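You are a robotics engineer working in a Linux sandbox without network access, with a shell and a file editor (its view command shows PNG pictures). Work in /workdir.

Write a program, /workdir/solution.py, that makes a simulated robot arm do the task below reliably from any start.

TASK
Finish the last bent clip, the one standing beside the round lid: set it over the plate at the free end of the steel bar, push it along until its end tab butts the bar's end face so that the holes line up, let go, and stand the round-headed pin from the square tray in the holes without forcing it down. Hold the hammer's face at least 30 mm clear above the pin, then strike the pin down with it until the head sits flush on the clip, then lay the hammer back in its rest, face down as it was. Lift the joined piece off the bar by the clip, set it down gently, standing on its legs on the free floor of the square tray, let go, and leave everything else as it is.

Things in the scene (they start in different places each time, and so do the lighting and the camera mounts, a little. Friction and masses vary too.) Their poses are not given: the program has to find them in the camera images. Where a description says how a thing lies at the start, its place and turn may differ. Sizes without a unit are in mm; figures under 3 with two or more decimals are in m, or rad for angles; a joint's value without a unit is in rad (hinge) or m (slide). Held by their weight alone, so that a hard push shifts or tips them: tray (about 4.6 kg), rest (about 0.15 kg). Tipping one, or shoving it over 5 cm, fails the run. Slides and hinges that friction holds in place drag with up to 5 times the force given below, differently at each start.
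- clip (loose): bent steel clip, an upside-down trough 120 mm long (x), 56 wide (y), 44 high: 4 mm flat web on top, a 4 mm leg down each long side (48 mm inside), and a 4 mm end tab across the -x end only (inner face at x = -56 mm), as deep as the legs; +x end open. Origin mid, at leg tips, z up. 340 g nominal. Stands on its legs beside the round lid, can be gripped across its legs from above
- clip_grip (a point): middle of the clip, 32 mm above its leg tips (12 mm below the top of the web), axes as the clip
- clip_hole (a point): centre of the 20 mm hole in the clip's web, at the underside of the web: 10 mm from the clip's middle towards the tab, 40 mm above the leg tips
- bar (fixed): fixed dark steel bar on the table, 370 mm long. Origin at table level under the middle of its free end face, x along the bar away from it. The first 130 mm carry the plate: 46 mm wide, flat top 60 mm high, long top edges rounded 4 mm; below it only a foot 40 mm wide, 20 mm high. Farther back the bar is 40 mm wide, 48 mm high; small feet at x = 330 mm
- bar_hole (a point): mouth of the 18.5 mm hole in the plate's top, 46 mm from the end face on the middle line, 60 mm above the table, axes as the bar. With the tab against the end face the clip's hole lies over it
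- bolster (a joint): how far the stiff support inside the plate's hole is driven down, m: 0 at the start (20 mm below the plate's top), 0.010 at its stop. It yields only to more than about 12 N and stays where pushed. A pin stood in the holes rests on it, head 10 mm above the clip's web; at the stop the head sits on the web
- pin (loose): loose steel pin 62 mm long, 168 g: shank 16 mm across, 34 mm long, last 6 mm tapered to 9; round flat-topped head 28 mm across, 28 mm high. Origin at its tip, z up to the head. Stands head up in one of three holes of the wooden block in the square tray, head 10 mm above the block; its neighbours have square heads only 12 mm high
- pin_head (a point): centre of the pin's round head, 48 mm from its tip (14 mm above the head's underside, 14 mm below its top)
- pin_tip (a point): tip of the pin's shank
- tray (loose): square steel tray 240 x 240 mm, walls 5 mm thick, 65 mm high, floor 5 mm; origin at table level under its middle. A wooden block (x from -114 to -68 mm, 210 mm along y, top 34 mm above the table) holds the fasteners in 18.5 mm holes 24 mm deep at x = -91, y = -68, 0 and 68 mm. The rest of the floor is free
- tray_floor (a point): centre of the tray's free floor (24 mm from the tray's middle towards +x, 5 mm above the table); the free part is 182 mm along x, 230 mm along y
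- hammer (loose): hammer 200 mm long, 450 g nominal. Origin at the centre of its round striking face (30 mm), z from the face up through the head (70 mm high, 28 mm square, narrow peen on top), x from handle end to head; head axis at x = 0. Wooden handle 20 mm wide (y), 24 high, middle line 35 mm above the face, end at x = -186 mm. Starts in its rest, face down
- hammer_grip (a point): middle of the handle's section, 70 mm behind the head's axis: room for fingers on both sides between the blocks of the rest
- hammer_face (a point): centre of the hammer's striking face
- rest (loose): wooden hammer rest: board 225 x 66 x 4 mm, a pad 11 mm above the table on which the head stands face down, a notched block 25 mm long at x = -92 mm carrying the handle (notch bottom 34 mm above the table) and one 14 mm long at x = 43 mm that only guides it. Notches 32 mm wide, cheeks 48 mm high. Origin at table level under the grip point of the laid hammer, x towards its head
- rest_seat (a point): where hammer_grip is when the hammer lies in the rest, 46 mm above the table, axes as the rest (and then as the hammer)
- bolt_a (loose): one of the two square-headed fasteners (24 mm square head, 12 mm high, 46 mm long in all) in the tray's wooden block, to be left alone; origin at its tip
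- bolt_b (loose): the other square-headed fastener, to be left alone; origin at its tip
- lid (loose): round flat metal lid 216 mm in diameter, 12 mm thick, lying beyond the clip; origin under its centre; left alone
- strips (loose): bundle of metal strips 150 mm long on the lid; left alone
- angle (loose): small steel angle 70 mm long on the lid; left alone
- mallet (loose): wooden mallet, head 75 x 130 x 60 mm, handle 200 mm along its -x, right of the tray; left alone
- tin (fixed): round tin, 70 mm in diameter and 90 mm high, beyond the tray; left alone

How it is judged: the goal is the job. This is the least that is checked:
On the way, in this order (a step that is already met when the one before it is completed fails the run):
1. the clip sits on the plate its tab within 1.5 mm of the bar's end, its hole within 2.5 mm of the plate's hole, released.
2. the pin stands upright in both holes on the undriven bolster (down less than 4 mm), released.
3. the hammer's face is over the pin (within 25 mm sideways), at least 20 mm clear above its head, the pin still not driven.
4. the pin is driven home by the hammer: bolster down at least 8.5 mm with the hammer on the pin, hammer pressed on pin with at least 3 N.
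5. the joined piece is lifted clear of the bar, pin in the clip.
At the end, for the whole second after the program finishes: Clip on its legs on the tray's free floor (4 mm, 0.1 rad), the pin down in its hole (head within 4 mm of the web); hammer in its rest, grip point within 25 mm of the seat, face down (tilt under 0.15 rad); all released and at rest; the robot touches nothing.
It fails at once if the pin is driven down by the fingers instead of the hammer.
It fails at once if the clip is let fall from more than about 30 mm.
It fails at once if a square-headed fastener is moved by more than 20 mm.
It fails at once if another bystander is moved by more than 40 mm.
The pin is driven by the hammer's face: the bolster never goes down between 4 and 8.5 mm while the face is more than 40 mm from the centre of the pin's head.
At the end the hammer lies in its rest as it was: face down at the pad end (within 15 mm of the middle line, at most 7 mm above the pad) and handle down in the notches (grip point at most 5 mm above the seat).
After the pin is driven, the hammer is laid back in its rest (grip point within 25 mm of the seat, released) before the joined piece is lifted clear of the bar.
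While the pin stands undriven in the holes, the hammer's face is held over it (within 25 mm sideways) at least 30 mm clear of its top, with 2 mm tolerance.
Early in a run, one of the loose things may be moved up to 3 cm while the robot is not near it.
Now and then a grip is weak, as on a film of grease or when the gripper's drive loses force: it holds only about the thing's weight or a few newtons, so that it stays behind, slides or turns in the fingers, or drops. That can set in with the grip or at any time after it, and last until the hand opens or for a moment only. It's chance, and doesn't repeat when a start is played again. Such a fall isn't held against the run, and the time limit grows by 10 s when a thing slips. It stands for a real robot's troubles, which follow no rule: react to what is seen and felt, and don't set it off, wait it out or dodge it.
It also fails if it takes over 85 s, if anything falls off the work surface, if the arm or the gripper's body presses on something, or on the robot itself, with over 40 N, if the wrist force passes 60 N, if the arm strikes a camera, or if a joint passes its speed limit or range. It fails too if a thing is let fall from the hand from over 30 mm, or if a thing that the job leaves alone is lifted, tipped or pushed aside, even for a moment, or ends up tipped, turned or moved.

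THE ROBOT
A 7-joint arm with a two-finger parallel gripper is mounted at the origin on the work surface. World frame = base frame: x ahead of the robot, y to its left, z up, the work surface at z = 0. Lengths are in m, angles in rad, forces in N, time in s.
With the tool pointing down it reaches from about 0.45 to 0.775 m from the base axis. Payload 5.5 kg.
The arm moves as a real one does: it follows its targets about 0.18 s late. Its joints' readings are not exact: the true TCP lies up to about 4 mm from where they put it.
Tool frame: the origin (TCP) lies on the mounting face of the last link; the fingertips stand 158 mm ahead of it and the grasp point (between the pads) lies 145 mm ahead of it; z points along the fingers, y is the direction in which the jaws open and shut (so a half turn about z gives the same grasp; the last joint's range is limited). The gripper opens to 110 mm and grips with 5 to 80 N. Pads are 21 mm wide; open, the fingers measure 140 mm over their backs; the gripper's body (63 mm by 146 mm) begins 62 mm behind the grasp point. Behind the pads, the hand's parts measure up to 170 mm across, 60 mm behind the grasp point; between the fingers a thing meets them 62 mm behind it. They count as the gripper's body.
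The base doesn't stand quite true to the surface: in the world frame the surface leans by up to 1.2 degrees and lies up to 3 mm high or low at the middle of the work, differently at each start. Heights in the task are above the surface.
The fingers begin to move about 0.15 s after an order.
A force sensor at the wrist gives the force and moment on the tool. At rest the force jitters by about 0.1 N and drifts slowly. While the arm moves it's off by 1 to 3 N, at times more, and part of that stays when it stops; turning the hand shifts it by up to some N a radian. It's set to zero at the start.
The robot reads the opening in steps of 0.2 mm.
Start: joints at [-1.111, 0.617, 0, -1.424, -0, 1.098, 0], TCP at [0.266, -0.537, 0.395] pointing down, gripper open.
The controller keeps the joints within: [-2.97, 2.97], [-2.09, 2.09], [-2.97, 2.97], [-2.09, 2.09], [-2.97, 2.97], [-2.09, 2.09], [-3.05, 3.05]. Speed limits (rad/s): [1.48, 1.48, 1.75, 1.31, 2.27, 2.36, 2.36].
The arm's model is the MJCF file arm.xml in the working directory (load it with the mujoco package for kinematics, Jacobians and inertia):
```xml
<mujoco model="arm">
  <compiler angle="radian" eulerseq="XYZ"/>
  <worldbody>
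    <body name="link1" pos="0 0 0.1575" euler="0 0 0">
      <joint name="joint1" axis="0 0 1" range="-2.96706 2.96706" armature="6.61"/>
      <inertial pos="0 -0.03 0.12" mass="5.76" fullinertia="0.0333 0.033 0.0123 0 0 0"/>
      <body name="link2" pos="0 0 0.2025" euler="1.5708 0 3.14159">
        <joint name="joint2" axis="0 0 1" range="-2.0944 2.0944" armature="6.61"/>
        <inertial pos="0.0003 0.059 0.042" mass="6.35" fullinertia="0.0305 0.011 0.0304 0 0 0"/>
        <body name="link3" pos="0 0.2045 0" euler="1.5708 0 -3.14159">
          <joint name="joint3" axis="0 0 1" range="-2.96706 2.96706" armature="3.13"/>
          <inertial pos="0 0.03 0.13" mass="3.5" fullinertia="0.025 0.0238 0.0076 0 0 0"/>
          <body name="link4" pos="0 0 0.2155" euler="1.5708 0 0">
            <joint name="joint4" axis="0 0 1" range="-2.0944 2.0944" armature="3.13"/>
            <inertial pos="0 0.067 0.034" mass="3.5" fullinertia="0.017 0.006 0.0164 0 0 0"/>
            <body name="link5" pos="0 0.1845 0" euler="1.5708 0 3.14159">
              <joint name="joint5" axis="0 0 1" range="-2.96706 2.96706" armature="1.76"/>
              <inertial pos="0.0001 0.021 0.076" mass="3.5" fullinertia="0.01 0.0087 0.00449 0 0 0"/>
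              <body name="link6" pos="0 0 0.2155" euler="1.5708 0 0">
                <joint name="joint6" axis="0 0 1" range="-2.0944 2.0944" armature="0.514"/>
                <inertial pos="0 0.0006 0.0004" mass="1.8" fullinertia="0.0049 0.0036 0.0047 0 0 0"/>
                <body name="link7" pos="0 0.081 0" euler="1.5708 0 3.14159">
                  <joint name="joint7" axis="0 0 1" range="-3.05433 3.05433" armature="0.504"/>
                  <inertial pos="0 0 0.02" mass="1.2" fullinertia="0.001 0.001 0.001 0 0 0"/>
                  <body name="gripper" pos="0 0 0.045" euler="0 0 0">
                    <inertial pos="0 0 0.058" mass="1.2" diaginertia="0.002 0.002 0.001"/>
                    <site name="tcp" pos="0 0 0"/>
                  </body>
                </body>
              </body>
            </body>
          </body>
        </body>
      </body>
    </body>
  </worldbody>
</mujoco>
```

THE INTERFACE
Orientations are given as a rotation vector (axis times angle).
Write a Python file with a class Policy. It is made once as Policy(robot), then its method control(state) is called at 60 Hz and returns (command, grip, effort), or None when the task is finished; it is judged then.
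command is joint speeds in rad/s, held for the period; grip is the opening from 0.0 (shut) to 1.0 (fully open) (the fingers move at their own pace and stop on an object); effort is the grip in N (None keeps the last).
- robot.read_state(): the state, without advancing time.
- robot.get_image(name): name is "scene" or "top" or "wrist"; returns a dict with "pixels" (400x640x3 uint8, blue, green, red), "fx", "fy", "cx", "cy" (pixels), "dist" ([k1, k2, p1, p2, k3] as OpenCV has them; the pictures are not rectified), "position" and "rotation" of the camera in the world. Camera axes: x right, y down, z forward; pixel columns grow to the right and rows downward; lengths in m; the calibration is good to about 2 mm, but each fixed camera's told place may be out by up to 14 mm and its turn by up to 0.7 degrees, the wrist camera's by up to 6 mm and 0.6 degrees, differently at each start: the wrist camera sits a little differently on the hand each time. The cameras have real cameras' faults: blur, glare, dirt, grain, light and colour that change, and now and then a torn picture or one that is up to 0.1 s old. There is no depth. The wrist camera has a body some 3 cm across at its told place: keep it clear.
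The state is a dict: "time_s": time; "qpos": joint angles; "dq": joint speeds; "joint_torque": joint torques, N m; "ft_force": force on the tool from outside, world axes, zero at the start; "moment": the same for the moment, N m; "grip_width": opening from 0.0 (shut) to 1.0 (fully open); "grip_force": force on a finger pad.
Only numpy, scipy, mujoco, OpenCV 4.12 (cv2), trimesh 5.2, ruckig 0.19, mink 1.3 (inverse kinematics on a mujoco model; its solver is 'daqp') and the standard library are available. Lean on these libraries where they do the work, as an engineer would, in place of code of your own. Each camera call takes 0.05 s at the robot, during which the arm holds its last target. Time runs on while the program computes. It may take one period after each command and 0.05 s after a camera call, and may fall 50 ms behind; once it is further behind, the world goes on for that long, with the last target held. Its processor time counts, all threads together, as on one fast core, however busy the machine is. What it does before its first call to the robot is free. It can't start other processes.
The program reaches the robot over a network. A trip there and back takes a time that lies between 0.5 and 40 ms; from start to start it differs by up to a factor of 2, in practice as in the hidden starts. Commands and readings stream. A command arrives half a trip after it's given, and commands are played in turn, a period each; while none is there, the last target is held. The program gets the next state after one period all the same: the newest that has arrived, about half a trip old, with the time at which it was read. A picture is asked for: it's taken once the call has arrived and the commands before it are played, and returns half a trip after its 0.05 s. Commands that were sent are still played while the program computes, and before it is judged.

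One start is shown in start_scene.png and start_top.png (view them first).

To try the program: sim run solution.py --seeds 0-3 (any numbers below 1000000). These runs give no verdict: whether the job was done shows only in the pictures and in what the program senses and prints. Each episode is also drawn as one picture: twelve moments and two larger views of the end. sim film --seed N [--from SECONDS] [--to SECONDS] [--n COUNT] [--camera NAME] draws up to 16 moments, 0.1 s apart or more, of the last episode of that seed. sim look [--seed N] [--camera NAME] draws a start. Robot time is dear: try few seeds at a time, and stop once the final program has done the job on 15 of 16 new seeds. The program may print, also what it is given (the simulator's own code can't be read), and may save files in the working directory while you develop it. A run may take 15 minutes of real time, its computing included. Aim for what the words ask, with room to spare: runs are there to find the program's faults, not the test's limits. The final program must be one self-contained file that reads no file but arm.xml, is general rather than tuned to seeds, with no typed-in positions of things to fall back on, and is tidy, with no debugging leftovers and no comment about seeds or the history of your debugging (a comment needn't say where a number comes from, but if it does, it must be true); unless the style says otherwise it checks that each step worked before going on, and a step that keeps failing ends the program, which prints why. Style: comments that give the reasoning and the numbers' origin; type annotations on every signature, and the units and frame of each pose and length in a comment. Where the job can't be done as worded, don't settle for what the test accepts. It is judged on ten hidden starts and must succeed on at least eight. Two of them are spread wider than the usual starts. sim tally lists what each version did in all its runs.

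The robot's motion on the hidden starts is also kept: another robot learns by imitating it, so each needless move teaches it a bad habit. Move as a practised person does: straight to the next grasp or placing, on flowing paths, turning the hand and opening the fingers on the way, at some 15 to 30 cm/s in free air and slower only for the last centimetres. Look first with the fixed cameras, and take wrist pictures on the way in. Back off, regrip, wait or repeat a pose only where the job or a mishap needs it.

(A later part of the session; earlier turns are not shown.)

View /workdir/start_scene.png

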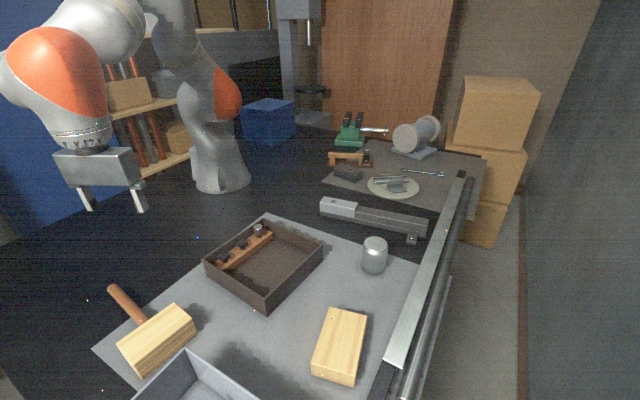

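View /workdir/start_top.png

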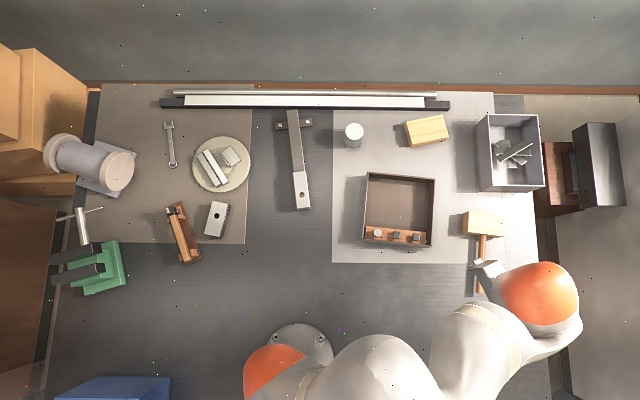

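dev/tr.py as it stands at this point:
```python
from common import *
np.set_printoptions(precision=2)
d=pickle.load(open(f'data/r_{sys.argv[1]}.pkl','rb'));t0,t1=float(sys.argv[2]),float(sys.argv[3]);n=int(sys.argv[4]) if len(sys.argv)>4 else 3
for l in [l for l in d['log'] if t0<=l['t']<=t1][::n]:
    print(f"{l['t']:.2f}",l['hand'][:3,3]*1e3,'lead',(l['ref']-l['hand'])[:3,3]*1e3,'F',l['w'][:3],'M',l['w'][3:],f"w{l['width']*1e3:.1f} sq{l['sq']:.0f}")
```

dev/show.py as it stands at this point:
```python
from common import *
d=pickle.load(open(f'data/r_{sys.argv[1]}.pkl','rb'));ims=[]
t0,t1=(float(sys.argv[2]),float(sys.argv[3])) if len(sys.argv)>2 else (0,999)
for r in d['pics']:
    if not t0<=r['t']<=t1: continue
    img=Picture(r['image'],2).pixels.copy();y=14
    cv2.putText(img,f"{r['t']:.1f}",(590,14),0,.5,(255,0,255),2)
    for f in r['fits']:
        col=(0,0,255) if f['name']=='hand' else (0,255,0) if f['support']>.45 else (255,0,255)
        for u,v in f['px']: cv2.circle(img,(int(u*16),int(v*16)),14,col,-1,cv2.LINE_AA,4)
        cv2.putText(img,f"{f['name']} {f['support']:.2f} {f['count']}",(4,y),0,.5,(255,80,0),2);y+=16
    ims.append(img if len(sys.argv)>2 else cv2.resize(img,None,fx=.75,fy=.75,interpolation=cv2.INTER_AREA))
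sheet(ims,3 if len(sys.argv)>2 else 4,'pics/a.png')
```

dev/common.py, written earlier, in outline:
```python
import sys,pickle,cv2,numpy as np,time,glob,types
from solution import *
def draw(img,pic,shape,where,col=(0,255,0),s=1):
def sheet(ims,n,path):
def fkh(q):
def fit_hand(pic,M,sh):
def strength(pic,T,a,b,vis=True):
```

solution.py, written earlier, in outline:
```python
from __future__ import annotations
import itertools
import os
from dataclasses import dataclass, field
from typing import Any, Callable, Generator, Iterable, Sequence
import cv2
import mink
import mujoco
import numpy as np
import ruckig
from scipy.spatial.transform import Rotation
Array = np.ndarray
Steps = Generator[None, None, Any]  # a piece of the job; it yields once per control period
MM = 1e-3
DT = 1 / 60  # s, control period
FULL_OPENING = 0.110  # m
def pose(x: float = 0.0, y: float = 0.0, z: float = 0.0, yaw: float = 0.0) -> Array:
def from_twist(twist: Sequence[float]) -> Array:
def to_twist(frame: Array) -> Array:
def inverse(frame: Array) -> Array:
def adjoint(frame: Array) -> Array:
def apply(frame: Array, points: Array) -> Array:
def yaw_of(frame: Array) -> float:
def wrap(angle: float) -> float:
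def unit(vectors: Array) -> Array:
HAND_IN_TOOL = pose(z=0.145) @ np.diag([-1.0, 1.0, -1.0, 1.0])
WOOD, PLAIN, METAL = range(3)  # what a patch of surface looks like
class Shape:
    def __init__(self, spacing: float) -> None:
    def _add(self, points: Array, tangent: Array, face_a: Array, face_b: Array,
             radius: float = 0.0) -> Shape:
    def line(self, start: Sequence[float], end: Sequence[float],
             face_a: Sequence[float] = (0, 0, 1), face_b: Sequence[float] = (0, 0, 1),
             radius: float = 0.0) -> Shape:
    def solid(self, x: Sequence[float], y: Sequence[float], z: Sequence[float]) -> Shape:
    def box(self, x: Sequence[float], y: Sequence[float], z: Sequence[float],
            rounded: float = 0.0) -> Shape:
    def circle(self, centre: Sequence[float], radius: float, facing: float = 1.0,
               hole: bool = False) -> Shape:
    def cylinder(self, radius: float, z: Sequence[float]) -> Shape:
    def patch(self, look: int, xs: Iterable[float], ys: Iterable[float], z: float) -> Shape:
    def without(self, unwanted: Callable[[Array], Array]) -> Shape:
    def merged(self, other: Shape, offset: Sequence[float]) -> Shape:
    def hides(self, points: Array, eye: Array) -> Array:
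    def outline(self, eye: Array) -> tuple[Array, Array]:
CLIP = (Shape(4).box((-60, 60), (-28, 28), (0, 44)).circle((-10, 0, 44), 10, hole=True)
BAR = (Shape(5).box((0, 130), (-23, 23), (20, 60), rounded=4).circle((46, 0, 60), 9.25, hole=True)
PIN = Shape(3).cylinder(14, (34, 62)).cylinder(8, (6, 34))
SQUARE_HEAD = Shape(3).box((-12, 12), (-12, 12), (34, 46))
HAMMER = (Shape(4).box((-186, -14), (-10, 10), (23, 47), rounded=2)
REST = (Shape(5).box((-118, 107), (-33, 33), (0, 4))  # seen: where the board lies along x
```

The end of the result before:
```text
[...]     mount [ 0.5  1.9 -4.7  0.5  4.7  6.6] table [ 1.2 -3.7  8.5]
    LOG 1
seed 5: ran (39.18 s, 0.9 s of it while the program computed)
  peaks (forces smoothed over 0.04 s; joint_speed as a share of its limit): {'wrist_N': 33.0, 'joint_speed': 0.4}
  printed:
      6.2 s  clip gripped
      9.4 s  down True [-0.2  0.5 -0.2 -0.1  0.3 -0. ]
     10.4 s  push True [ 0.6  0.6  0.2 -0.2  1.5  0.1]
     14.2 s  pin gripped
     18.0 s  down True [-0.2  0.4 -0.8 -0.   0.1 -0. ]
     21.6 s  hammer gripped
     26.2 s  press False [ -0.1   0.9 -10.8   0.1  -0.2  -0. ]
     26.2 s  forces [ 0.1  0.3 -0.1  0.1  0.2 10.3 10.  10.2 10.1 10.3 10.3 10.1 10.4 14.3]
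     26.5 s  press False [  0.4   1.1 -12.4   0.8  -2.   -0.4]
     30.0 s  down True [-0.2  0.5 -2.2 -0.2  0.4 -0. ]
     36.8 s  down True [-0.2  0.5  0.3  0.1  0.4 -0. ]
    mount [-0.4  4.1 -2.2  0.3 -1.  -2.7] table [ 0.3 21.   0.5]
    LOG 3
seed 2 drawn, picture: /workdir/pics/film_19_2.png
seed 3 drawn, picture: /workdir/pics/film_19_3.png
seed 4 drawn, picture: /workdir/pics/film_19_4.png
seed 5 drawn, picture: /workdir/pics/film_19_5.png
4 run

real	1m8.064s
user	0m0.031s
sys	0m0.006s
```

```bash
cd /workdir; python dev/tr.py 2 21.2 23 2; echo; python dev/tr.py 1 15.1 17 2;echo; python dev/tr.py 1 6.3 12.3 5; python dev/show.py 1 4 16; sim film --seed 2 --from 21.2 --to 23.3 --n 12 --camera wrist
```

View /workdir/pics/a.png

```text
21.21 [438.47 484.69  58.72] lead [ 0.04  0.05 -6.3 ] F [-0.67  1.59 -0.78] M [-0.05  0.    0.  ] w50.1 sq0
21.24 [438.46 484.67  56.93] lead [ 0.05  0.07 -4.51] F [-0.71  1.87 -1.07] M [-0.05 -0.    0.  ] w50.1 sq0
21.27 [438.45 484.66  55.59] lead [ 0.06  0.08 -3.17] F [-0.41  1.93 -0.84] M [-0.05  0.   -0.  ] w50.1 sq0
21.31 [438.45 484.67  54.63] lead [ 0.06  0.07 -2.21] F [-0.22  1.64 -0.51] M [-0.05 -0.01 -0.  ] w50.1 sq0
21.34 [438.46 484.68  53.95] lead [ 0.05  0.07 -1.54] F [-0.14  1.14 -0.31] M [-0.04 -0.    0.01] w50.1 sq0
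21.38 [438.47 484.69  53.48] lead [ 0.04  0.06 -1.06] F [-0.16  1.24 -0.22] M [-0.04  0.   -0.  ] w50.1 sq0
21.41 [438.48 484.7   53.15] lead [ 0.03  0.04 -0.73] F [-0.04  0.89 -0.25] M [-0.04 -0.01  0.  ] w50.1 sq0
21.44 [438.49 484.71  52.92] lead [ 0.02  0.03 -0.51] F [-0.14  0.88 -0.17] M [-0.04 -0.    0.  ] w50.1 sq0
21.48 [438.5  484.72  52.77] lead [ 0.01  0.02 -0.36] F [-0.11  0.97 -0.02] M [-0.04 -0.01 -0.  ] w48.5 sq0
21.51 [438.5  484.72  52.66] lead [ 0.01  0.02 -0.24] F [-0.    1.    0.07] M [-0.04 -0.01  0.01] w40.8 sq0
21.54 [438.5  484.73  52.58] lead [ 0.01  0.01 -0.17] F [-0.09  1.05  0.02] M [-0.04 -0.01  0.  ] w30.2 sq0
21.57 [438.52 484.76  52.54] lead [-0.01 -0.02 -0.12] F [ 1.32 -3.99  2.77] M [-0.71 -0.06  0.07] w19.7 sq80
21.61 [438.51 484.74  52.53] lead [-0. -0.  0.] F [-0.62  0.67  2.04] M [-0.2   0.06 -0.02] w19.5 sq80
21.64 [438.51 484.74  52.53] lead [-0.01 -0.    0.43] F [-0.71  0.5   3.02] M [-0.2   0.09 -0.02] w19.5 sq80
21.68 [438.52 484.75  52.54] lead [-0.01 -0.01  1.36] F [-0.78  0.41  2.94] M [-0.22  0.1  -0.02] w19.5 sq80
21.71 [438.51 484.74  52.55] lead [-0.   -0.    3.02] F [-0.4   0.72  1.24] M [-0.16  0.04 -0.02] w19.5 sq80
21.74 [438.49 484.71  52.61] lead [0.02 0.03 5.49] F [ 0.38  1.09 -2.35] M [-0.06 -0.09  0.01] w19.5 sq80
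21.77 [438.47 484.68  52.82] lead [0.04 0.06 8.71] F [ 0.1   0.93 -3.07] M [-0.07 -0.05 -0.  ] w19.7 sq45
21.81 [438.44 484.64  53.36] lead [ 0.06  0.1  12.5 ] F [ 0.09  0.66 -3.05] M [-0.04 -0.03  0.01] w19.7 sq21
21.84 [438.4  484.62  54.35] lead [ 0.11  0.12 16.67] F [ 0.21  0.57 -2.95] M [-0.04  0.03  0.01] w19.9 sq18
21.88 [438.37 484.61  55.91] lead [ 0.13  0.14 20.97] F [ 0.47 -0.12 -2.26] M [-0.08 -0.01  0.  ] w19.9 sq17
21.91 [438.37 484.59  58.12] lead [ 0.14  0.15 25.08] F [ 0.31  0.43 -1.96] M [-0.11 -0.02  0.  ] w19.9 sq17
21.94 [438.37 484.57  61.04] lead [ 0.2   0.03 28.76] F [-0.09 -0.17 -2.72] M [-0.13 -0.01 -0.01] w19.7 sq17
21.98 [438.38 484.57  64.67] lead [ 0.39 -0.5  31.79] F [ 0.02 -0.27 -2.84] M [-0.12 -0.01 -0.01] w19.7 sq17
22.01 [438.4  484.58  69.  ] lead [ 0.81 -1.68 34.13] F [ 0.68  0.2  -2.33] M [-0.11 -0.02 -0.01] w19.7 sq17
22.04 [438.47 484.56  73.93] lead [ 1.54 -3.72 35.87] F [-0.06  0.46 -1.71] M [-0.12 -0.01 -0.02] w19.7 sq17
22.07 [438.57 484.45  79.35] lead [ 1.98 -5.05 33.79] F [ 0.19  1.17 -0.21] M [-0.    0.01  0.01] w14.8 sq0

15.10 [ 461.92 -184.05   66.38] lead [ 0.03 -0.01 -3.96] F [ 1.75 -0.54 -0.85] M [-0.02 -0.07 -0.02] w45.9 sq0
15.13 [ 461.9  -184.03   65.25] lead [ 0.05 -0.02 -2.83] F [ 2.16 -0.31 -0.93] M [-0.03 -0.07 -0.02] w45.9 sq0
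15.17 [ 461.9  -184.03   64.43] lead [ 0.05 -0.02 -2.01] F [ 1.88 -0.94 -0.78] M [-0.02 -0.07 -0.02] w45.9 sq0
15.20 [ 461.9  -184.04   63.82] lead [ 0.05 -0.02 -1.4 ] F [ 2.03 -0.9  -0.44] M [-0.02 -0.07 -0.02] w45.9 sq0
15.23 [ 461.9  -184.04   63.39] lead [ 0.05 -0.02 -0.97] F [ 2.01 -0.92 -0.14] M [-0.02 -0.06 -0.02] w45.9 sq0
15.27 [ 461.91 -184.05   63.1 ] lead [ 0.04 -0.01 -0.67] F [ 1.85 -0.84  0.01] M [-0.02 -0.06 -0.02] w45.9 sq0
15.30 [ 461.92 -184.05   62.89] lead [ 0.03 -0.01 -0.47] F [ 2.04 -0.56 -0.15] M [-0.03 -0.07 -0.02] w45.9 sq0
15.33 [ 461.92 -184.05   62.74] lead [ 0.03 -0.01 -0.32] F [ 2.12 -0.92 -0.21] M [-0.02 -0.07 -0.02] w41.3 sq0
15.37 [ 461.93 -184.05   62.64] lead [ 0.02 -0.01 -0.22] F [ 2.03 -0.9   0.05] M [-0.02 -0.07 -0.02] w31.8 sq0
15.40 [ 461.96 -184.06   62.59] lead [-0.01  0.01 -0.14] F [ 1.5  -2.07  2.66] M [-0.21 -0.02 -0.02] w27.4 sq20
15.43 [ 461.98 -184.1    62.58] lead [-0.03  0.04  0.12] F [ 1.49 -1.05  3.67] M [-0.08 -0.   -0.02] w27.4 sq20
15.47 [ 462.   -184.09   62.56] lead [-0.05  0.04  0.79] F [ 1.44 -0.82  4.22] M [-0.06  0.01 -0.02] w27.4 sq20
15.50 [ 462.01 -184.1    62.57] lead [-0.06  0.05  2.07] F [ 1.46 -0.83  3.98] M [-0.07  0.01 -0.02] w27.4 sq20
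15.53 [ 461.98 -184.09   62.61] lead [-0.03  0.04  4.12] F [ 1.49 -1.07  1.67] M [-0.09  0.01 -0.02] w27.4 sq20
15.57 [ 461.94 -184.07   62.75] lead [0.01 0.02 6.96] F [ 1.74 -0.88 -2.14] M [-0.02 -0.07 -0.02] w27.4 sq20
15.60 [ 461.89 -184.04   63.12] lead [ 0.06 -0.02 10.47] F [ 1.76 -0.44 -1.78] M [-0.02 -0.06 -0.02] w27.6 sq11
15.63 [ 461.86 -184.02   63.89] lead [ 0.09 -0.03 14.46] F [ 1.64 -1.01 -1.54] M [-0.03 -0.06 -0.02] w27.6 sq6
15.67 [ 461.84 -184.01   65.17] lead [ 0.11 -0.05 18.71] F [ 2.04 -1.15 -1.93] M [-0.04 -0.06 -0.02] w27.8 sq5
15.70 [ 461.82 -184.01   67.06] lead [ 0.13 -0.05 22.94] F [ 1.53 -1.29 -1.5 ] M [-0.04 -0.07 -0.02] w27.6 sq5
15.73 [ 461.82 -184.     69.63] lead [ 0.13 -0.05 26.86] F [ 1.91 -1.57 -2.27] M [-0.04 -0.07 -0.02] w27.6 sq5
15.77 [ 461.83 -184.     72.91] lead [ 0.12 -0.06 30.23] F [ 1.58 -1.05 -2.32] M [-0.02 -0.06 -0.02] w27.6 sq5
15.80 [ 461.85 -184.01   76.9 ] lead [ 0.12 -0.02 32.9 ] F [ 1.33 -0.42 -2.24] M [-0.02 -0.07 -0.02] w27.6 sq5
15.83 [ 461.89 -184.03   81.53] lead [ 0.17  0.21 34.88] F [ 1.15 -0.23 -2.22] M [-0.02 -0.07 -0.03] w27.4 sq5
15.87 [ 461.95 -184.05   86.71] lead [ 0.37  0.76 36.08] F [ 2.85 -1.66 -1.07] M [-0.02 -0.07 -0.02] w26.9 sq5

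6.30 [491.81 288.46  35.71] lead [ 0.07  0.06 -3.42] F [ 0.46  2.55 -0.67] M [ 0.08 -0.04 -0.01] w77.9 sq0
6.38 [491.82 288.47  33.68] lead [ 0.06  0.04 -1.39] F [ 1.07  2.47 -0.41] M [ 0.07 -0.03 -0.01] w77.9 sq0
6.47 [491.84 288.49  32.84] lead [ 0.03  0.02 -0.56] F [ 0.65  2.52 -0.3 ] M [ 0.08 -0.03 -0.01] w77.9 sq0
6.55 [491.86 288.5   32.51] lead [ 0.02  0.01 -0.22] F [ 0.93  2.67 -0.01] M [ 0.08 -0.03 -0.01] w63.8 sq0
6.63 [491.87 288.51  32.43] lead [0.01 0.01 0.13] F [-0.56  1.68  4.81] M [ 0.05  0.27 -0.01] w55.7 sq30
6.72 [491.86 288.5   32.45] lead [0.01 0.01 2.99] F [-0.19  2.03  2.59] M [ 0.08  0.18 -0.01] w55.7 sq30
6.80 [491.76 288.45  32.93] lead [ 0.11  0.06 10.52] F [ 0.54  3.02 -4.07] M [ 0.07 -0.01 -0.01] w55.7 sq30
6.88 [491.69 288.39  35.8 ] lead [ 0.19  0.12 20.95] F [ 1.05  3.31 -4.54] M [ 0.07 -0.02 -0.01] w55.7 sq30
6.97 [491.67 288.37  42.66] lead [ 0.21  0.14 30.35] F [ 1.92  2.6  -4.53] M [ 0.08 -0.01 -0.01] w55.7 sq30
7.05 [491.75 288.39  53.81] lead [ 0.12  0.12 35.86] F [ 0.98  2.7  -3.86] M [ 0.08 -0.01 -0.01] w55.7 sq30
7.13 [491.91 288.44  67.99] lead [-0.24 -1.17 38.22] F [ 1.33  2.38 -4.22] M [ 0.08 -0.03 -0.01] w55.7 sq30
7.22 [491.98 288.31  83.63] lead [ 0.4  -5.45 37.12] F [ 0.76  2.43 -3.57] M [ 0.11 -0.02 -0.01] w55.7 sq30
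7.30 [492.12 286.86  99.47] lead [ 1.66 -9.71 31.  ] F [ 2.1   3.15 -1.71] M [ 0.13 -0.   -0.  ] w55.7 sq30
7.38 [492.72 283.53 113.65] lead [  2.41 -12.11  21.12] F [ 0.24  2.45 -1.46] M [ 0.12 -0.   -0.  ] w55.7 sq30
7.47 [493.75 278.78 124.22] lead [  2.66 -13.09  11.29] F [ 1.03  3.9  -0.68] M [ 0.09 -0.01 -0.01] w55.7 sq30
7.55 [494.87 273.43 130.44] lead [  2.76 -13.48   5.13] F [ 1.43  2.83 -0.57] M [ 0.09 -0.04  0.  ] w55.7 sq26
7.63 [495.98 267.77 133.3 ] lead [  2.81 -13.55   2.3 ] F [ 0.8   4.14 -1.69] M [ 0.08 -0.01 -0.01] w55.7 sq30
7.72 [497.05 262.09 134.49] lead [  2.83 -13.6    1.14] F [ 1.71  2.81 -1.87] M [ 0.1  -0.03 -0.01] w55.7 sq30
7.80 [498.19 256.42 135.03] lead [  2.72 -13.66   0.62] F [ 2.85  2.52 -3.56] M [ 0.09 -0.04 -0.02] w55.7 sq30
7.88 [499.31 250.73 135.3 ] lead [  2.56 -13.68   0.38] F [ 4.66  3.23 -2.29] M [ 0.09 -0.05 -0.03] w55.7 sq30
7.97 [500.4  244.98 135.44] lead [  2.36 -13.65   0.27] F [ 2.21  3.96 -3.22] M [ 0.1  -0.06 -0.03] w55.7 sq30
8.05 [501.39 239.29 135.53] lead [  2.21 -13.67   0.21] F [ 2.76  2.16 -2.2 ] M [ 0.09 -0.07 -0.03] w55.7 sq30
8.13 [502.33 233.58 135.58] lead [  2.04 -13.66   0.18] F [ 2.13  1.85 -3.31] M [ 0.1  -0.08 -0.04] w55.7 sq30
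8.22 [503.2  227.86 135.62] lead [  1.88 -13.64   0.18] F [ 2.81  1.87 -2.79] M [ 0.09 -0.08 -0.03] w55.7 sq30
8.30 [504.   222.15 135.65] lead [  1.72 -13.62   0.17] F [ 3.54  3.39 -2.14] M [ 0.08 -0.08 -0.03] w55.7 sq30
8.38 [504.73 216.45 135.69] lead [  1.56 -13.59   0.17] F [ 1.23  2.24 -3.26] M [ 0.08 -0.09 -0.04] w55.7 sq30
8.47 [505.4  210.77 135.72] lead [  1.41 -13.57   0.16] F [ 1.82  3.08 -2.61] M [ 0.07 -0.1  -0.04] w55.7 sq30
8.55 [506.   205.09 135.74] lead [  1.26 -13.55   0.17] F [ 1.54  1.76 -3.73] M [ 0.06 -0.1  -0.04] w55.7 sq30
8.63 [506.55 199.41 135.78] lead [  1.1  -13.52   0.16] F [ 2.75  0.94 -4.31] M [ 0.06 -0.11 -0.04] w55.7 sq30
8.72 [507.03 193.74 135.8 ] lead [  0.96 -13.49   0.17] F [ 3.08  2.26 -3.04] M [ 0.04 -0.11 -0.04] w55.7 sq30
8.80 [507.44 188.09 135.84] lead [  0.81 -13.47   0.16] F [ 4.58  1.43 -2.76] M [ 0.04 -0.11 -0.04] w55.7 sq30
8.88 [507.8  182.46 135.87] lead [  0.66 -13.44   0.16] F [ 3.52  1.32 -2.47] M [ 0.03 -0.12 -0.04] w55.7 sq30
9.03 [508.3  173.14 135.94] lead [ 0.34 -9.69  0.14] F [ 3.37 -0.13 -2.93] M [-0.03 -0.11 -0.04] w55.7 sq30
9.12 [508.39 169.42 135.94] lead [  0.37 -11.52   0.16] F [ 3.37 -0.62 -1.89] M [ 0.06 -0.1  -0.03] w55.7 sq30
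9.20 [508.52 164.9  135.97] lead [  0.3  -12.53   0.17] F [ 2.38  0.94 -2.01] M [ 0.03 -0.11 -0.03] w55.7 sq30
9.28 [508.66 159.79 136.01] lead [  0.17 -12.93   0.17] F [ 4.48 -0.34 -3.27] M [ 0.01 -0.1  -0.03] w55.7 sq30
9.37 [508.74 154.42 136.04] lead [  0.04 -13.06   0.17] F [ 3.6  -0.05 -2.47] M [ 0.   -0.1  -0.03] w55.7 sq30
9.45 [508.75 148.96 136.06] lead [ -0.09 -13.09   0.18] F [ 2.86  0.09 -3.04] M [-0.01 -0.09 -0.02] w55.7 sq30
9.53 [508.72 143.49 136.09] lead [ -0.22 -13.08   0.18] F [ 2.47 -0.87 -2.  ] M [-0.01 -0.09 -0.03] w55.7 sq30
9.62 [508.65 138.01 136.14] lead [ -0.38 -13.06   0.16] F [ 2.78 -1.11 -2.7 ] M [-0.02 -0.08 -0.03] w55.7 sq30
9.70 [508.5  132.54 136.18] lead [ -0.54 -12.94  -0.18] F [ 1.67 -1.   -2.1 ] M [-0.02 -0.08 -0.03] w55.7 sq30
9.78 [508.29 127.1  136.16] lead [ -1.05 -11.19  -3.29] F [ 2.12 -1.14 -1.72] M [-0.04 -0.08 -0.03] w55.7 sq30
9.87 [508.   121.98 135.46] lead [ -1.2   -6.81 -10.71] F [ 1.13 -1.97 -1.61] M [-0.07 -0.08 -0.03] w55.7 sq30
9.95 [507.53 118.31 132.37] lead [ -0.74  -3.14 -18.83] F [ 1.25 -2.36 -1.23] M [-0.08 -0.06 -0.03] w55.7 sq30
10.10 [506.93 115.78 119.51] lead [ -0.13  -0.5  -17.04] F [ 0.77 -0.76 -4.75] M [-0.04 -0.06 -0.02] w55.7 sq30
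10.18 [506.85 115.42 112.99] lead [ -0.06   0.48 -18.24] F [ 1.41 -0.56 -1.87] M [-0.03 -0.07 -0.02] w55.7 sq30
10.27 [506.82 115.52 105.32] lead [ -0.04   0.39 -13.68] F [ 1.79 -0.36 -3.83] M [-0.03 -0.07 -0.02] w55.7 sq30
10.35 [506.71 115.69  98.63] lead [  0.05   0.2  -10.67] F [ 1.5  -0.52 -4.58] M [-0.02 -0.07 -0.02] w55.7 sq30
10.43 [506.72 115.9   93.83] lead [  0.02  -0.03 -10.04] F [ 1.44  0.48 -2.83] M [ 0.15 -0.08 -0.04] w55.7 sq30
10.52 [506.7  115.89  89.57] lead [ 0.01 -0.05 -9.94] F [ 1.59 -0.31 -3.6 ] M [ 0.1  -0.08 -0.02] w55.7 sq30
10.60 [506.69 115.88  85.38] lead [ 0.01 -0.06 -9.92] F [ 1.6  -0.72 -3.33] M [ 0.08 -0.08 -0.03] w55.7 sq30
10.68 [506.68 115.86  81.21] lead [ 0.   -0.05 -9.92] F [ 1.27 -0.62 -2.41] M [ 0.08 -0.08 -0.03] w55.7 sq30
10.77 [506.65 115.85  77.05] lead [ 0.   -0.07 -9.91] F [ 1.79 -1.01 -3.13] M [ 0.06 -0.07 -0.04] w55.7 sq30
10.85 [506.63 115.81  72.88] lead [ 0.01 -0.06 -9.27] F [ 1.67 -0.21 -2.96] M [ 0.05 -0.07 -0.03] w55.7 sq30
10.93 [506.61 115.78  68.84] lead [ 0.02 -0.04 -7.94] F [ 1.89 -0.19 -3.05] M [ 0.05 -0.07 -0.03] w55.7 sq30
11.02 [506.57 115.76  65.25] lead [ 0.05 -0.03 -6.42] F [ 1.77 -0.14 -2.63] M [ 0.04 -0.07 -0.03] w55.7 sq30
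11.10 [506.55 115.74  62.29] lead [ 0.07 -0.02 -5.05] F [ 1.49 -0.11 -3.07] M [ 0.04 -0.08 -0.03] w55.7 sq30
11.18 [506.52 115.73  59.95] lead [0.11 0.01 0.  ] F [-0.52 -1.19  9.57] M [ 0.04  0.85 -0.01] w55.7 sq30
11.27 [506.48 115.74  58.53] lead [ 0.15 -0.    1.85] F [-0.04 -0.57  8.16] M [ 0.07  0.8  -0.01] w55.7 sq30
11.35 [506.51 115.72  59.04] lead [0.22 0.   1.41] F [ 1.4  -0.73 -3.23] M [-0.01 -0.08 -0.02] w55.7 sq30
11.43 [506.57 115.72  59.72] lead [ 2.27 -0.21  0.72] F [ 1.39 -0.54 -2.84] M [-0.   -0.06 -0.02] w55.7 sq30
11.52 [507.04 115.68  60.09] lead [ 4.04 -0.42  0.34] F [ 1.25 -0.5  -3.12] M [-0.02 -0.03 -0.02] w55.7 sq30
11.60 [508.46 115.53  60.25] lead [ 4.35 -0.47  0.18] F [ 1.31 -0.65 -3.28] M [-0.03 -0.06 -0.02] w55.7 sq30
11.68 [510.26 115.33  60.32] lead [ 3.88 -0.42  0.1 ] F [ 1.8  -0.68 -3.14] M [-0.03 -0.07 -0.02] w55.7 sq30
11.77 [511.94 115.13  60.34] lead [ 3.24 -0.34  0.08] F [ 1.85 -0.81 -3.16] M [-0.03 -0.08 -0.  ] w55.7 sq30
11.85 [513.36 114.97  60.34] lead [ 2.81 -0.29  0.07] F [ 1.61 -1.05 -2.82] M [-0.03 -0.07 -0.02] w55.7 sq30
11.93 [514.44 114.83  60.31] lead [ 2.72 -0.27  0.1 ] F [-3.48  0.53 -3.59] M [ 0.3   1.04 -0.07] w55.7 sq30
12.02 [514.76 114.81  60.09] lead [-0.13  0.05  0.33] F [-10.06   2.43  -3.82] M [ 0.73  2.47 -0.14] w55.7 sq30
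12.10 [514.76 114.87  60.01] lead [-0.12 -0.01  0.41] F [-7.43  1.72 -1.65] M [ 0.57  2.04 -0.11] w55.7 sq30
12.18 [514.85 114.86  60.22] lead [-0.21 -0.01  0.2 ] F [ 2.07 -0.53  0.28] M [-0.02 -0.1  -0.01] w60.3 sq0
12.27 [514.9  114.83  60.4 ] lead [-0.27  0.02  0.95] F [ 1.68 -0.56 -0.13] M [-0.03 -0.06 -0.01] w74.7 sq0
picture: /workdir/pics/part_0_2.png
```

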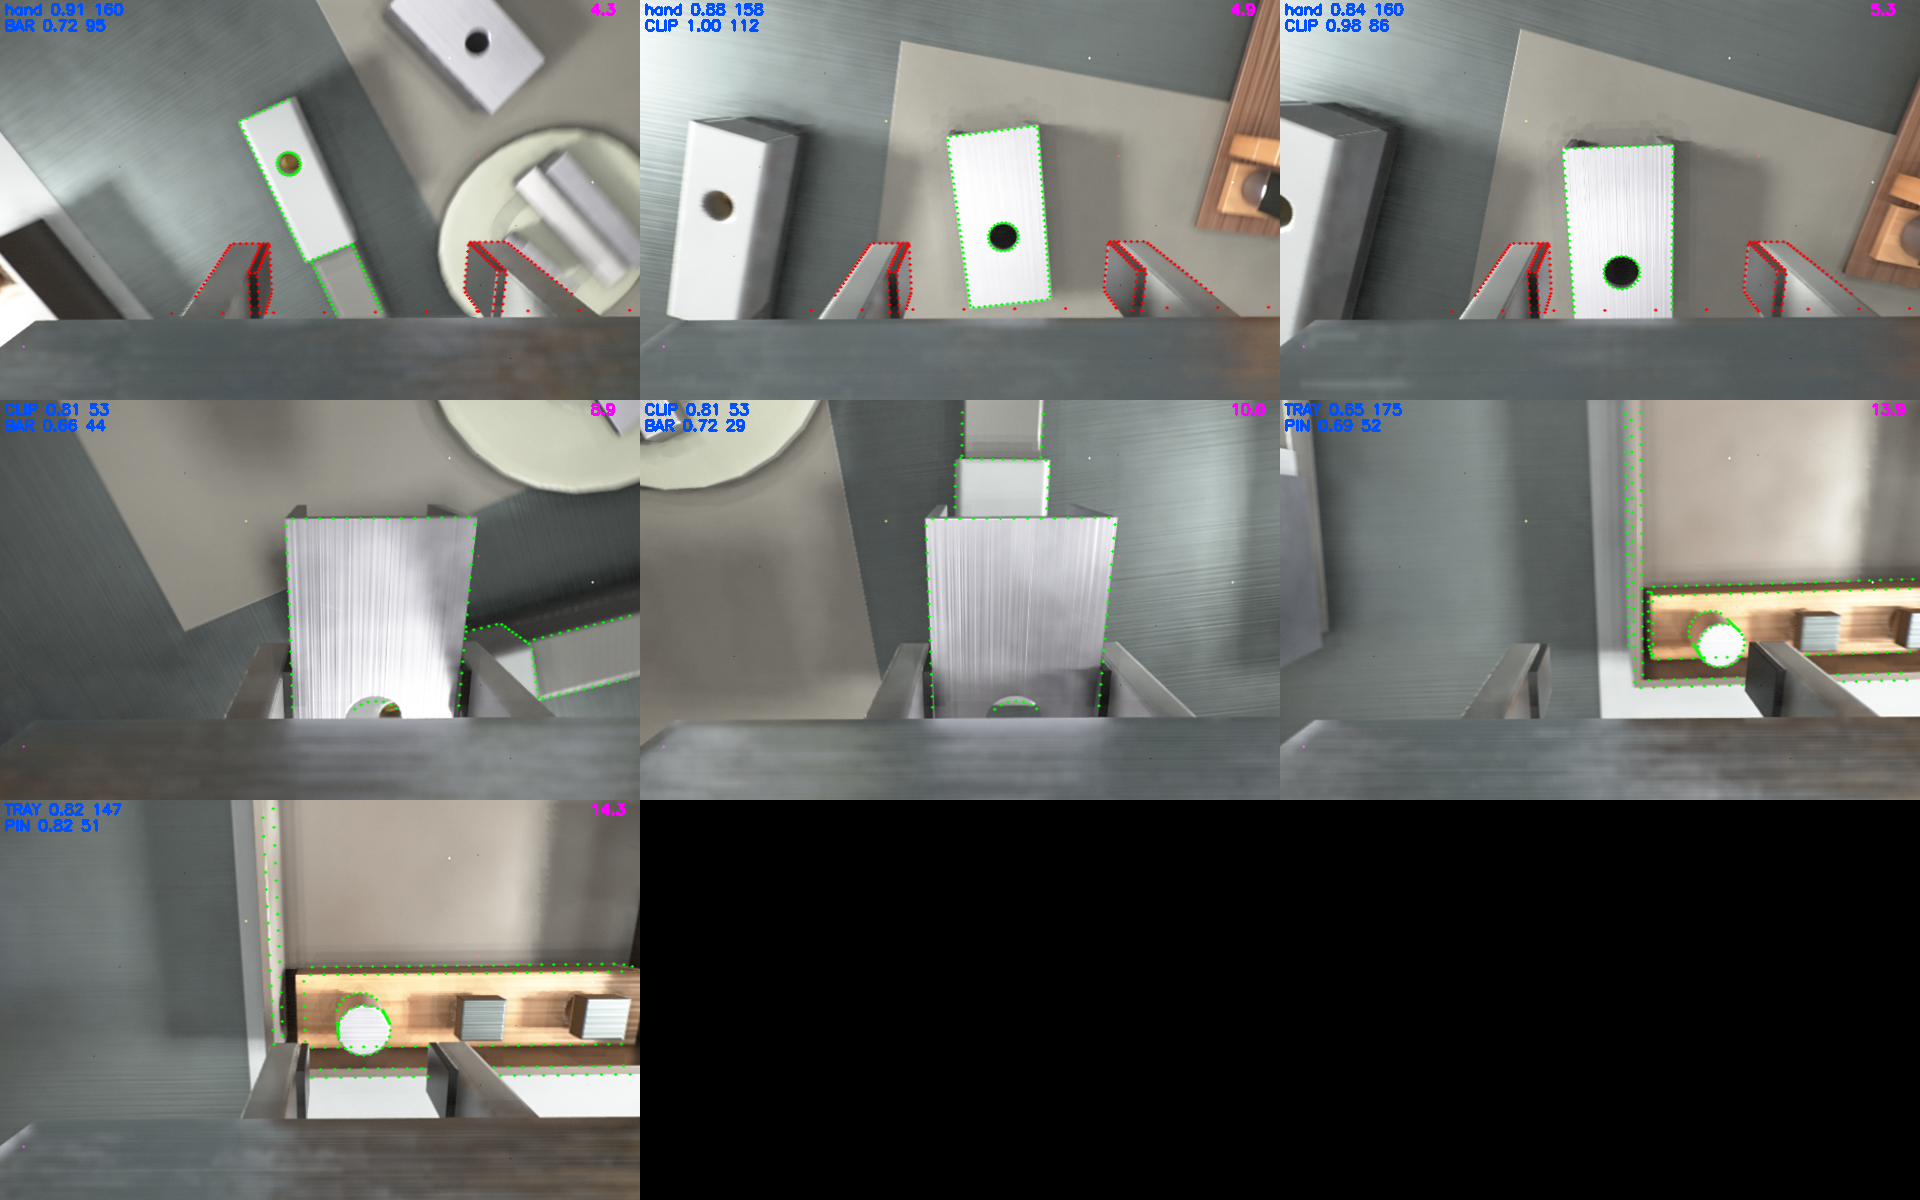

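```bash
cd /workdir; python dev/tr.py 1 7.3 7.7 1; cat > dev/sq.py <<'E'
from common import *
for k in sys.argv[1:]:
    d=pickle.load(open(f'data/r_{k}.pkl','rb'))
    for h,g in itertools.groupby(d['log'],lambda l:l['held']):
        g=list(g)
        if h: 
            s=np.array([l['sq'] for l in g]);w=np.array([l['width'] for l in g])*1e3
            print(k,h,round(g[0]['t'],1),round(g[-1]['t'],1),'sq',s[3:].min().round(1),np.median(s).round(1),s.max().round(1),'w',w.min().round(1),w.max().round(1))
    c=np.array([l['cpu'] for l in d['log']]);print('cpu',np.sort(c)[::-1][:12]*1e3,np.median(c)*1e3)
E
python dev/sq.py 0 1 2 3 4
```

View /workdir/pics/part_0_2.png

```text
7.30 [492.12 286.86  99.47] lead [ 1.66 -9.71 31.  ] F [ 2.1   3.15 -1.71] M [ 0.13 -0.   -0.  ] w55.7 sq30
7.32 [492.19 286.35 102.51] lead [  1.86 -10.34  29.24] F [ 2.14  3.15 -0.83] M [ 0.14  0.   -0.01] w55.7 sq30
7.33 [492.29 285.76 105.47] lead [  2.04 -10.9   27.34] F [ 1.61  4.13 -1.41] M [ 0.14  0.01 -0.01] w55.7 sq30
7.35 [492.41 285.09 108.32] lead [  2.19 -11.38  25.33] F [ 1.37  2.81 -1.7 ] M [ 0.14  0.   -0.  ] w55.7 sq30
7.37 [492.56 284.34 111.06] lead [  2.31 -11.77  23.24] F [ 0.78  2.98 -1.96] M [0.13 0.   0.  ] w55.7 sq30
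7.38 [492.72 283.53 113.65] lead [  2.41 -12.11  21.12] F [ 0.24  2.45 -1.46] M [ 0.12 -0.   -0.  ] w55.7 sq30
7.40 [492.91 282.66 116.1 ] lead [  2.48 -12.39  19.  ] F [ 0.61  3.06 -1.3 ] M [ 0.11 -0.   -0.  ] w55.7 sq30
7.42 [493.11 281.74 118.39] lead [  2.55 -12.62  16.93] F [ 1.04  3.93 -1.69] M [ 0.11 -0.01  0.  ] w55.7 sq30
7.43 [493.32 280.79 120.51] lead [  2.59 -12.81  14.93] F [ 0.57  3.54 -1.67] M [ 0.11 -0.01  0.  ] w55.7 sq30
7.45 [493.53 279.8  122.45] lead [  2.63 -12.97  13.04] F [ 0.55  3.42 -1.33] M [ 0.11 -0.01  0.  ] w55.7 sq30
7.47 [493.75 278.78 124.22] lead [  2.66 -13.09  11.29] F [ 1.03  3.9  -0.68] M [ 0.09 -0.01 -0.01] w55.7 sq30
7.48 [493.98 277.73 125.8 ] lead [  2.68 -13.2    9.71] F [ 0.58  2.76 -0.54] M [ 0.1  -0.01  0.  ] w55.7 sq30
7.50 [494.2  276.68 127.2 ] lead [  2.71 -13.29   8.32] F [ 0.3   2.51 -0.69] M [ 0.1  -0.02  0.  ] w55.7 sq30
7.52 [494.4  275.66 128.44] lead [  2.76 -13.42   7.1 ] F [ 0.24  2.74 -1.03] M [ 0.12 -0.01  0.  ] w55.7 sq29
7.53 [494.64 274.56 129.52] lead [  2.76 -13.47   6.04] F [ 1.28  3.31 -0.95] M [ 0.09 -0.03 -0.  ] w55.7 sq27
7.55 [494.87 273.43 130.44] lead [  2.76 -13.48   5.13] F [ 1.43  2.83 -0.57] M [ 0.09 -0.04  0.  ] w55.7 sq26
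7.57 [495.11 272.32 131.23] lead [  2.77 -13.51   4.34] F [ 1.14  2.48 -0.57] M [ 0.09 -0.04 -0.  ] w55.7 sq26
7.58 [495.33 271.19 131.9 ] lead [  2.78 -13.53   3.69] F [ 0.56  2.58 -1.39] M [ 0.09 -0.04 -0.01] w55.7 sq26
7.60 [495.56 270.05 132.46] lead [  2.78 -13.54   3.13] F [ 1.39  3.57 -0.28] M [ 0.08 -0.05 -0.01] w55.7 sq26
7.62 [495.76 268.91 132.91] lead [  2.81 -13.54   2.68] F [ 1.23  3.27 -1.94] M [ 0.11 -0.08 -0.  ] w55.7 sq30
7.63 [495.98 267.77 133.3 ] lead [  2.81 -13.55   2.3 ] F [ 0.8   4.14 -1.69] M [ 0.08 -0.01 -0.01] w55.7 sq30
7.65 [496.22 266.64 133.64] lead [  2.8  -13.57   1.97] F [ 1.26  4.75 -1.77] M [ 0.09 -0.02 -0.01] w55.7 sq30
7.67 [496.44 265.5  133.91] lead [  2.79 -13.58   1.7 ] F [ 2.08  4.41 -2.06] M [ 0.09 -0.03 -0.01] w55.7 sq30
7.68 [496.64 264.36 134.14] lead [  2.81 -13.58   1.48] F [ 2.18  3.33 -1.75] M [ 0.08 -0.02 -0.01] w55.7 sq30
7.70 [496.85 263.22 134.34] lead [  2.82 -13.58   1.28] F [ 2.56  3.32 -2.19] M [ 0.08 -0.02 -0.01] w55.7 sq30
0 clip 6.8 11.4 sq 29.9 30.0 30.0 w 55.7 55.7
0 pin 15.0 19.0 sq 20.0 20.0 22.0 w 27.4 27.4
0 hammer 23.3 33.2 sq 80.0 80.0 80.3 w 19.5 19.7
0 clip 37.0 40.3 sq 40.0 40.0 40.0 w 55.7 55.7
cpu [979.8156  50.845   45.9791  44.9182  43.0782  39.2705  36.7499  36.2789  34.0696  33.6681  31.9238  31.7432] 0.0
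1 clip 6.6 12.0 sq 25.8 30.0 30.0 w 55.7 55.7
1 pin 15.4 15.9 sq 0.0 5.7 22.4 w 21.3 27.8
cpu [1396.304    40.407    39.0416   38.567    36.4763   34.6205   29.2462   24.1322   22.559     1.9707    1.396     1.3247] 0.0
2 clip 6.7 11.3 sq 30.0 30.0 30.0 w 55.7 55.7
2 pin 14.4 17.6 sq 20.0 20.0 22.2 w 27.4 27.4
2 hammer 21.6 22.1 sq 0.0 19.0 80.3 w 14.8 19.9
cpu [1082.3149   45.8511   42.4898   42.4505   39.9098   37.4113   35.3095   32.0703   30.998    30.1578   23.2602   21.4291] 0.0
3 clip 6.2 10.4 sq 30.0 30.0 30.0 w 55.7 55.7
3 pin 14.2 18.0 sq 20.0 20.0 20.0 w 27.4 27.4
3 hammer 21.6 30.0 sq 80.0 80.0 80.0 w 19.5 19.5
3 clip 33.2 36.8 sq 40.0 40.0 40.0 w 55.7 55.7
cpu [1006.0519   57.176    42.       41.8129   40.4379   39.5515   38.081    37.5638   32.541    30.5144   29.8044   28.2169] 0.0
4 clip 6.4 11.2 sq 30.0 30.0 30.0 w 55.7 55.7
4 pin 14.6 18.0 sq 20.0 20.0 22.6 w 27.4 27.4
4 hammer 22.4 32.5 sq 79.9 79.9 80.4 w 19.5 19.5
4 clip 36.7 39.9 sq 40.0 40.0 40.0 w 55.7 55.7
cpu [1083.8728   57.2279   50.7648   45.6787   42.0993   40.2429   37.4138   34.0667   33.0616   32.3736   30.9467   29.9915] 0.0
```

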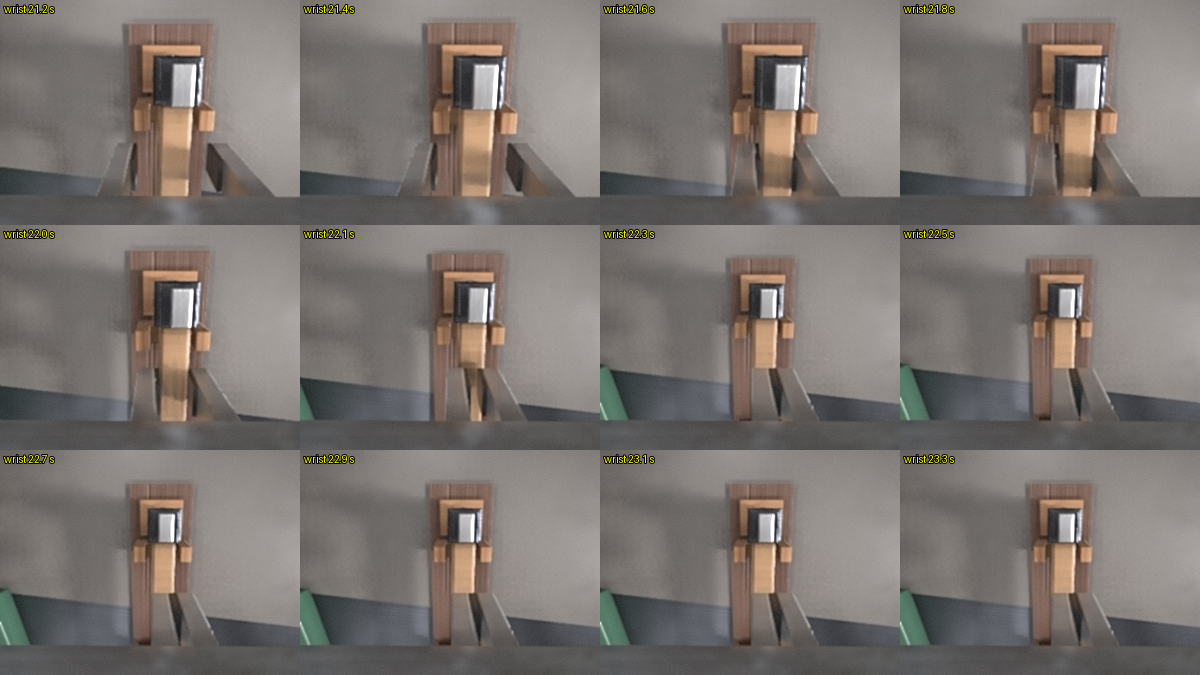

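```bash
cd /workdir; cat > dev/peaks.py <<'E'
from common import *
for k in sys.argv[1:]:
    d=pickle.load(open(f'data/r_{k}.pkl','rb'));L=d['log']
    F=np.array([np.linalg.norm(l['w'][:3]) for l in L]);out=[]
    for _ in range(5):
        i=F.argmax();out.append(f"{L[i]['t']:.1f}s:{F[i]:.0f}");F[max(0,i-30):i+30]=0
    print(k,out)
E
python dev/peaks.py 0 1 2 3 4
cat > dev/t_hand2.py <<'E'
from common import *
import solution
def hs(o,body=True):
    s=hand_shape(o)
    if not body: s.without(lambda p:p[:,2]>70)
    return s
for k in range(5):
    d=pickle.load(open(f'data/r_{k}.pkl','rb'));M=d['told'];print(k)
    for r in d['pics']:
        if not any(f['name']=='hand' for f in r['fits']): continue
        pic=Picture(r['image'],2);f=pic.fit(hs(r['width'],False),inverse(d['mount']),[.003]*3+[.01]*3)
        vals=np.arange(66,82,.1);s=[strength(pic,f.pose,(31.5,-40,v),(31.5,20,v)) for v in vals]
        print('  ',round(r['t'],1),round(r['width']*1e3),round(f.support,2),to_twist(inverse(M)@inverse(f.pose))*1e3,'body z',round(vals[np.argmax(s)],1))
E
python dev/t_hand2.py
```

```text
0 ['29.1s:33', '33.3s:14', '11.5s:12', '40.4s:12', '10.6s:9']
1 ['12.0s:12', '11.2s:10', '4.4s:8', '4.9s:7', '2.9s:7']
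2 ['10.4s:52', '11.4s:16', '17.7s:10', '6.7s:6', '21.6s:5']
3 ['9.5s:40', '26.4s:33', '36.8s:31', '10.5s:14', '18.1s:11']
4 ['28.4s:32', '40.0s:25', '11.2s:12', '10.2s:12', '18.0s:10']
0
   0.0 110 0.75 [ 5.1652 -2.9744 -0.2054  1.0557  0.7924  5.6969] body z 74.1
   2.9 78 0.87 [ 5.2381 -2.8191 -0.5852  1.5001  0.146   4.7538] body z 76.4
   4.1 78 0.83 [ 5.1536 -2.9273 -0.5913  0.9833  0.8878  5.8491] body z 74.3
   5.1 78 0.85 [ 4.6192 -2.7777 -0.5886  1.7165  4.6656  4.007 ] body z 74.4
   5.6 78 0.9 [ 4.6533 -2.7458 -0.5738  2.0688  4.5068  3.8264] body z 74.4
   21.5 50 0.75 [ 5.1254 -3.5488 -1.5097 -2.0867  0.7298  6.9082] body z 74.2
   21.8 50 0.75 [ 4.682  -3.703  -1.2698 -3.2766  2.9289  4.2604] body z 74.0
   35.6 78 0.86 [ 5.2727 -2.7872 -0.3442  2.2904 -0.7043  3.4918] body z 74.2
   35.9 78 0.87 [ 5.5535 -2.9567 -0.3688  1.209  -2.0215  5.3574] body z 74.1
1
   0.0 110 0.79 [ 1.298   1.8894 -4.5521  0.3701 -0.3983  8.6863] body z 75.8
   2.8 78 0.83 [ 0.7558  1.5453 -4.6253 -1.417   2.5116  6.3368] body z 75.7
   4.3 78 0.97 [ 0.3312  1.3348 -4.6101 -2.1637  5.2614  7.2106] body z 75.3
   4.9 78 0.93 [ 0.4999  2.113  -4.7913  1.9783  5.0447  6.5688] body z 76.3
   5.3 78 0.85 [-0.0043  2.3621 -4.7793  4.1432  8.1307  4.8477] body z 76.4
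2
   0.0 110 0.88 [ 1.2113 -5.0766 -2.3909 -3.7693 -7.3381 -2.1826] body z 81.1
   3.1 78 0.87 [ 0.6826 -5.3014 -2.4574 -4.9385 -4.3405 -2.9128] body z 81.0
   4.2 78 0.84 [ 0.6522 -5.285  -2.4883 -5.3109 -4.3177 -3.8768] body z 81.0
   5.2 78 0.86 [ 1.1911 -5.2373 -2.6613 -4.5611 -7.9883 -3.1601] body z 81.1
   5.5 78 0.83 [ 1.2288 -5.2669 -2.6471 -4.6527 -8.1154 -2.557 ] body z 81.1
   19.9 50 0.77 [ 1.4306 -4.9851 -3.5884 -0.9407 -8.8653 -1.189 ] body z 81.8
   20.2 50 0.87 [ 0.7484 -5.6056 -3.3739 -6.1457 -4.942  -7.1401] body z 81.2
3
   0.0 110 0.77 [-0.245   4.219  -1.7504 -0.2495 -2.4758 -2.4621] body z 76.8
   2.9 78 0.81 [-0.4029  3.8602 -1.8369 -1.7184 -1.2839 -5.2338] body z 76.3
   4.1 78 0.87 [-0.3912  4.0233 -1.9921 -0.4374 -1.2176 -2.3736] body z 76.6
   4.6 78 0.95 [-0.429   4.3625 -2.0775  1.5003 -0.6834 -3.249 ] body z 77.0
   4.9 78 0.95 [-0.3217  4.0919 -1.9834 -0.1932 -1.5762 -3.8375] body z 76.7
   19.9 50 0.74 [-0.2185  4.0774 -3.2763  0.198  -2.6975 -3.1618] body z 77.4
   20.1 50 0.85 [-0.2969  4.1359 -3.1911  0.6406 -1.565  -2.0681] body z 77.3
   31.9 78 0.82 [-0.0427  3.7363 -2.0001 -1.0655 -2.8924 -0.6164] body z 71.0
   32.2 78 0.93 [-0.1392  3.8931 -2.1644 -1.2795 -2.4014 -1.8628] body z 76.6
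4
   0.0 110 0.89 [ 1.2061 -1.4223  2.1721 -4.0943 -0.8658  5.674 ] body z 73.8
   2.9 78 0.86 [ 0.5727 -1.2447  1.957  -2.6024  2.3496  3.9967] body z 74.0
   3.6 78 0.88 [ 0.5558 -1.3282  1.951  -3.405   2.4658  4.279 ] body z 73.9
   4.8 78 0.91 [ 0.8982 -1.37    1.8268 -3.6814  0.1138  4.8734] body z 74.2
   5.1 78 0.93 [ 0.8443 -1.4316  1.8537 -3.9695  0.6477  5.3076] body z 74.2
   20.8 50 0.76 [ 0.9968 -1.4874  0.9197 -3.3754 -0.9361  3.5196] body z 75.7
   21.1 50 0.87 [ 0.9261 -1.266   0.9342 -2.0378 -0.3623  3.5279] body z 70.0
   35.3 78 0.87 [ 0.9279 -1.5017  1.6892 -3.7172  0.7142  5.0996] body z 74.0
   35.6 78 0.93 [ 0.5469 -1.2588  1.7643 -2.3005  3.2326  4.2104] body z 69.7
```

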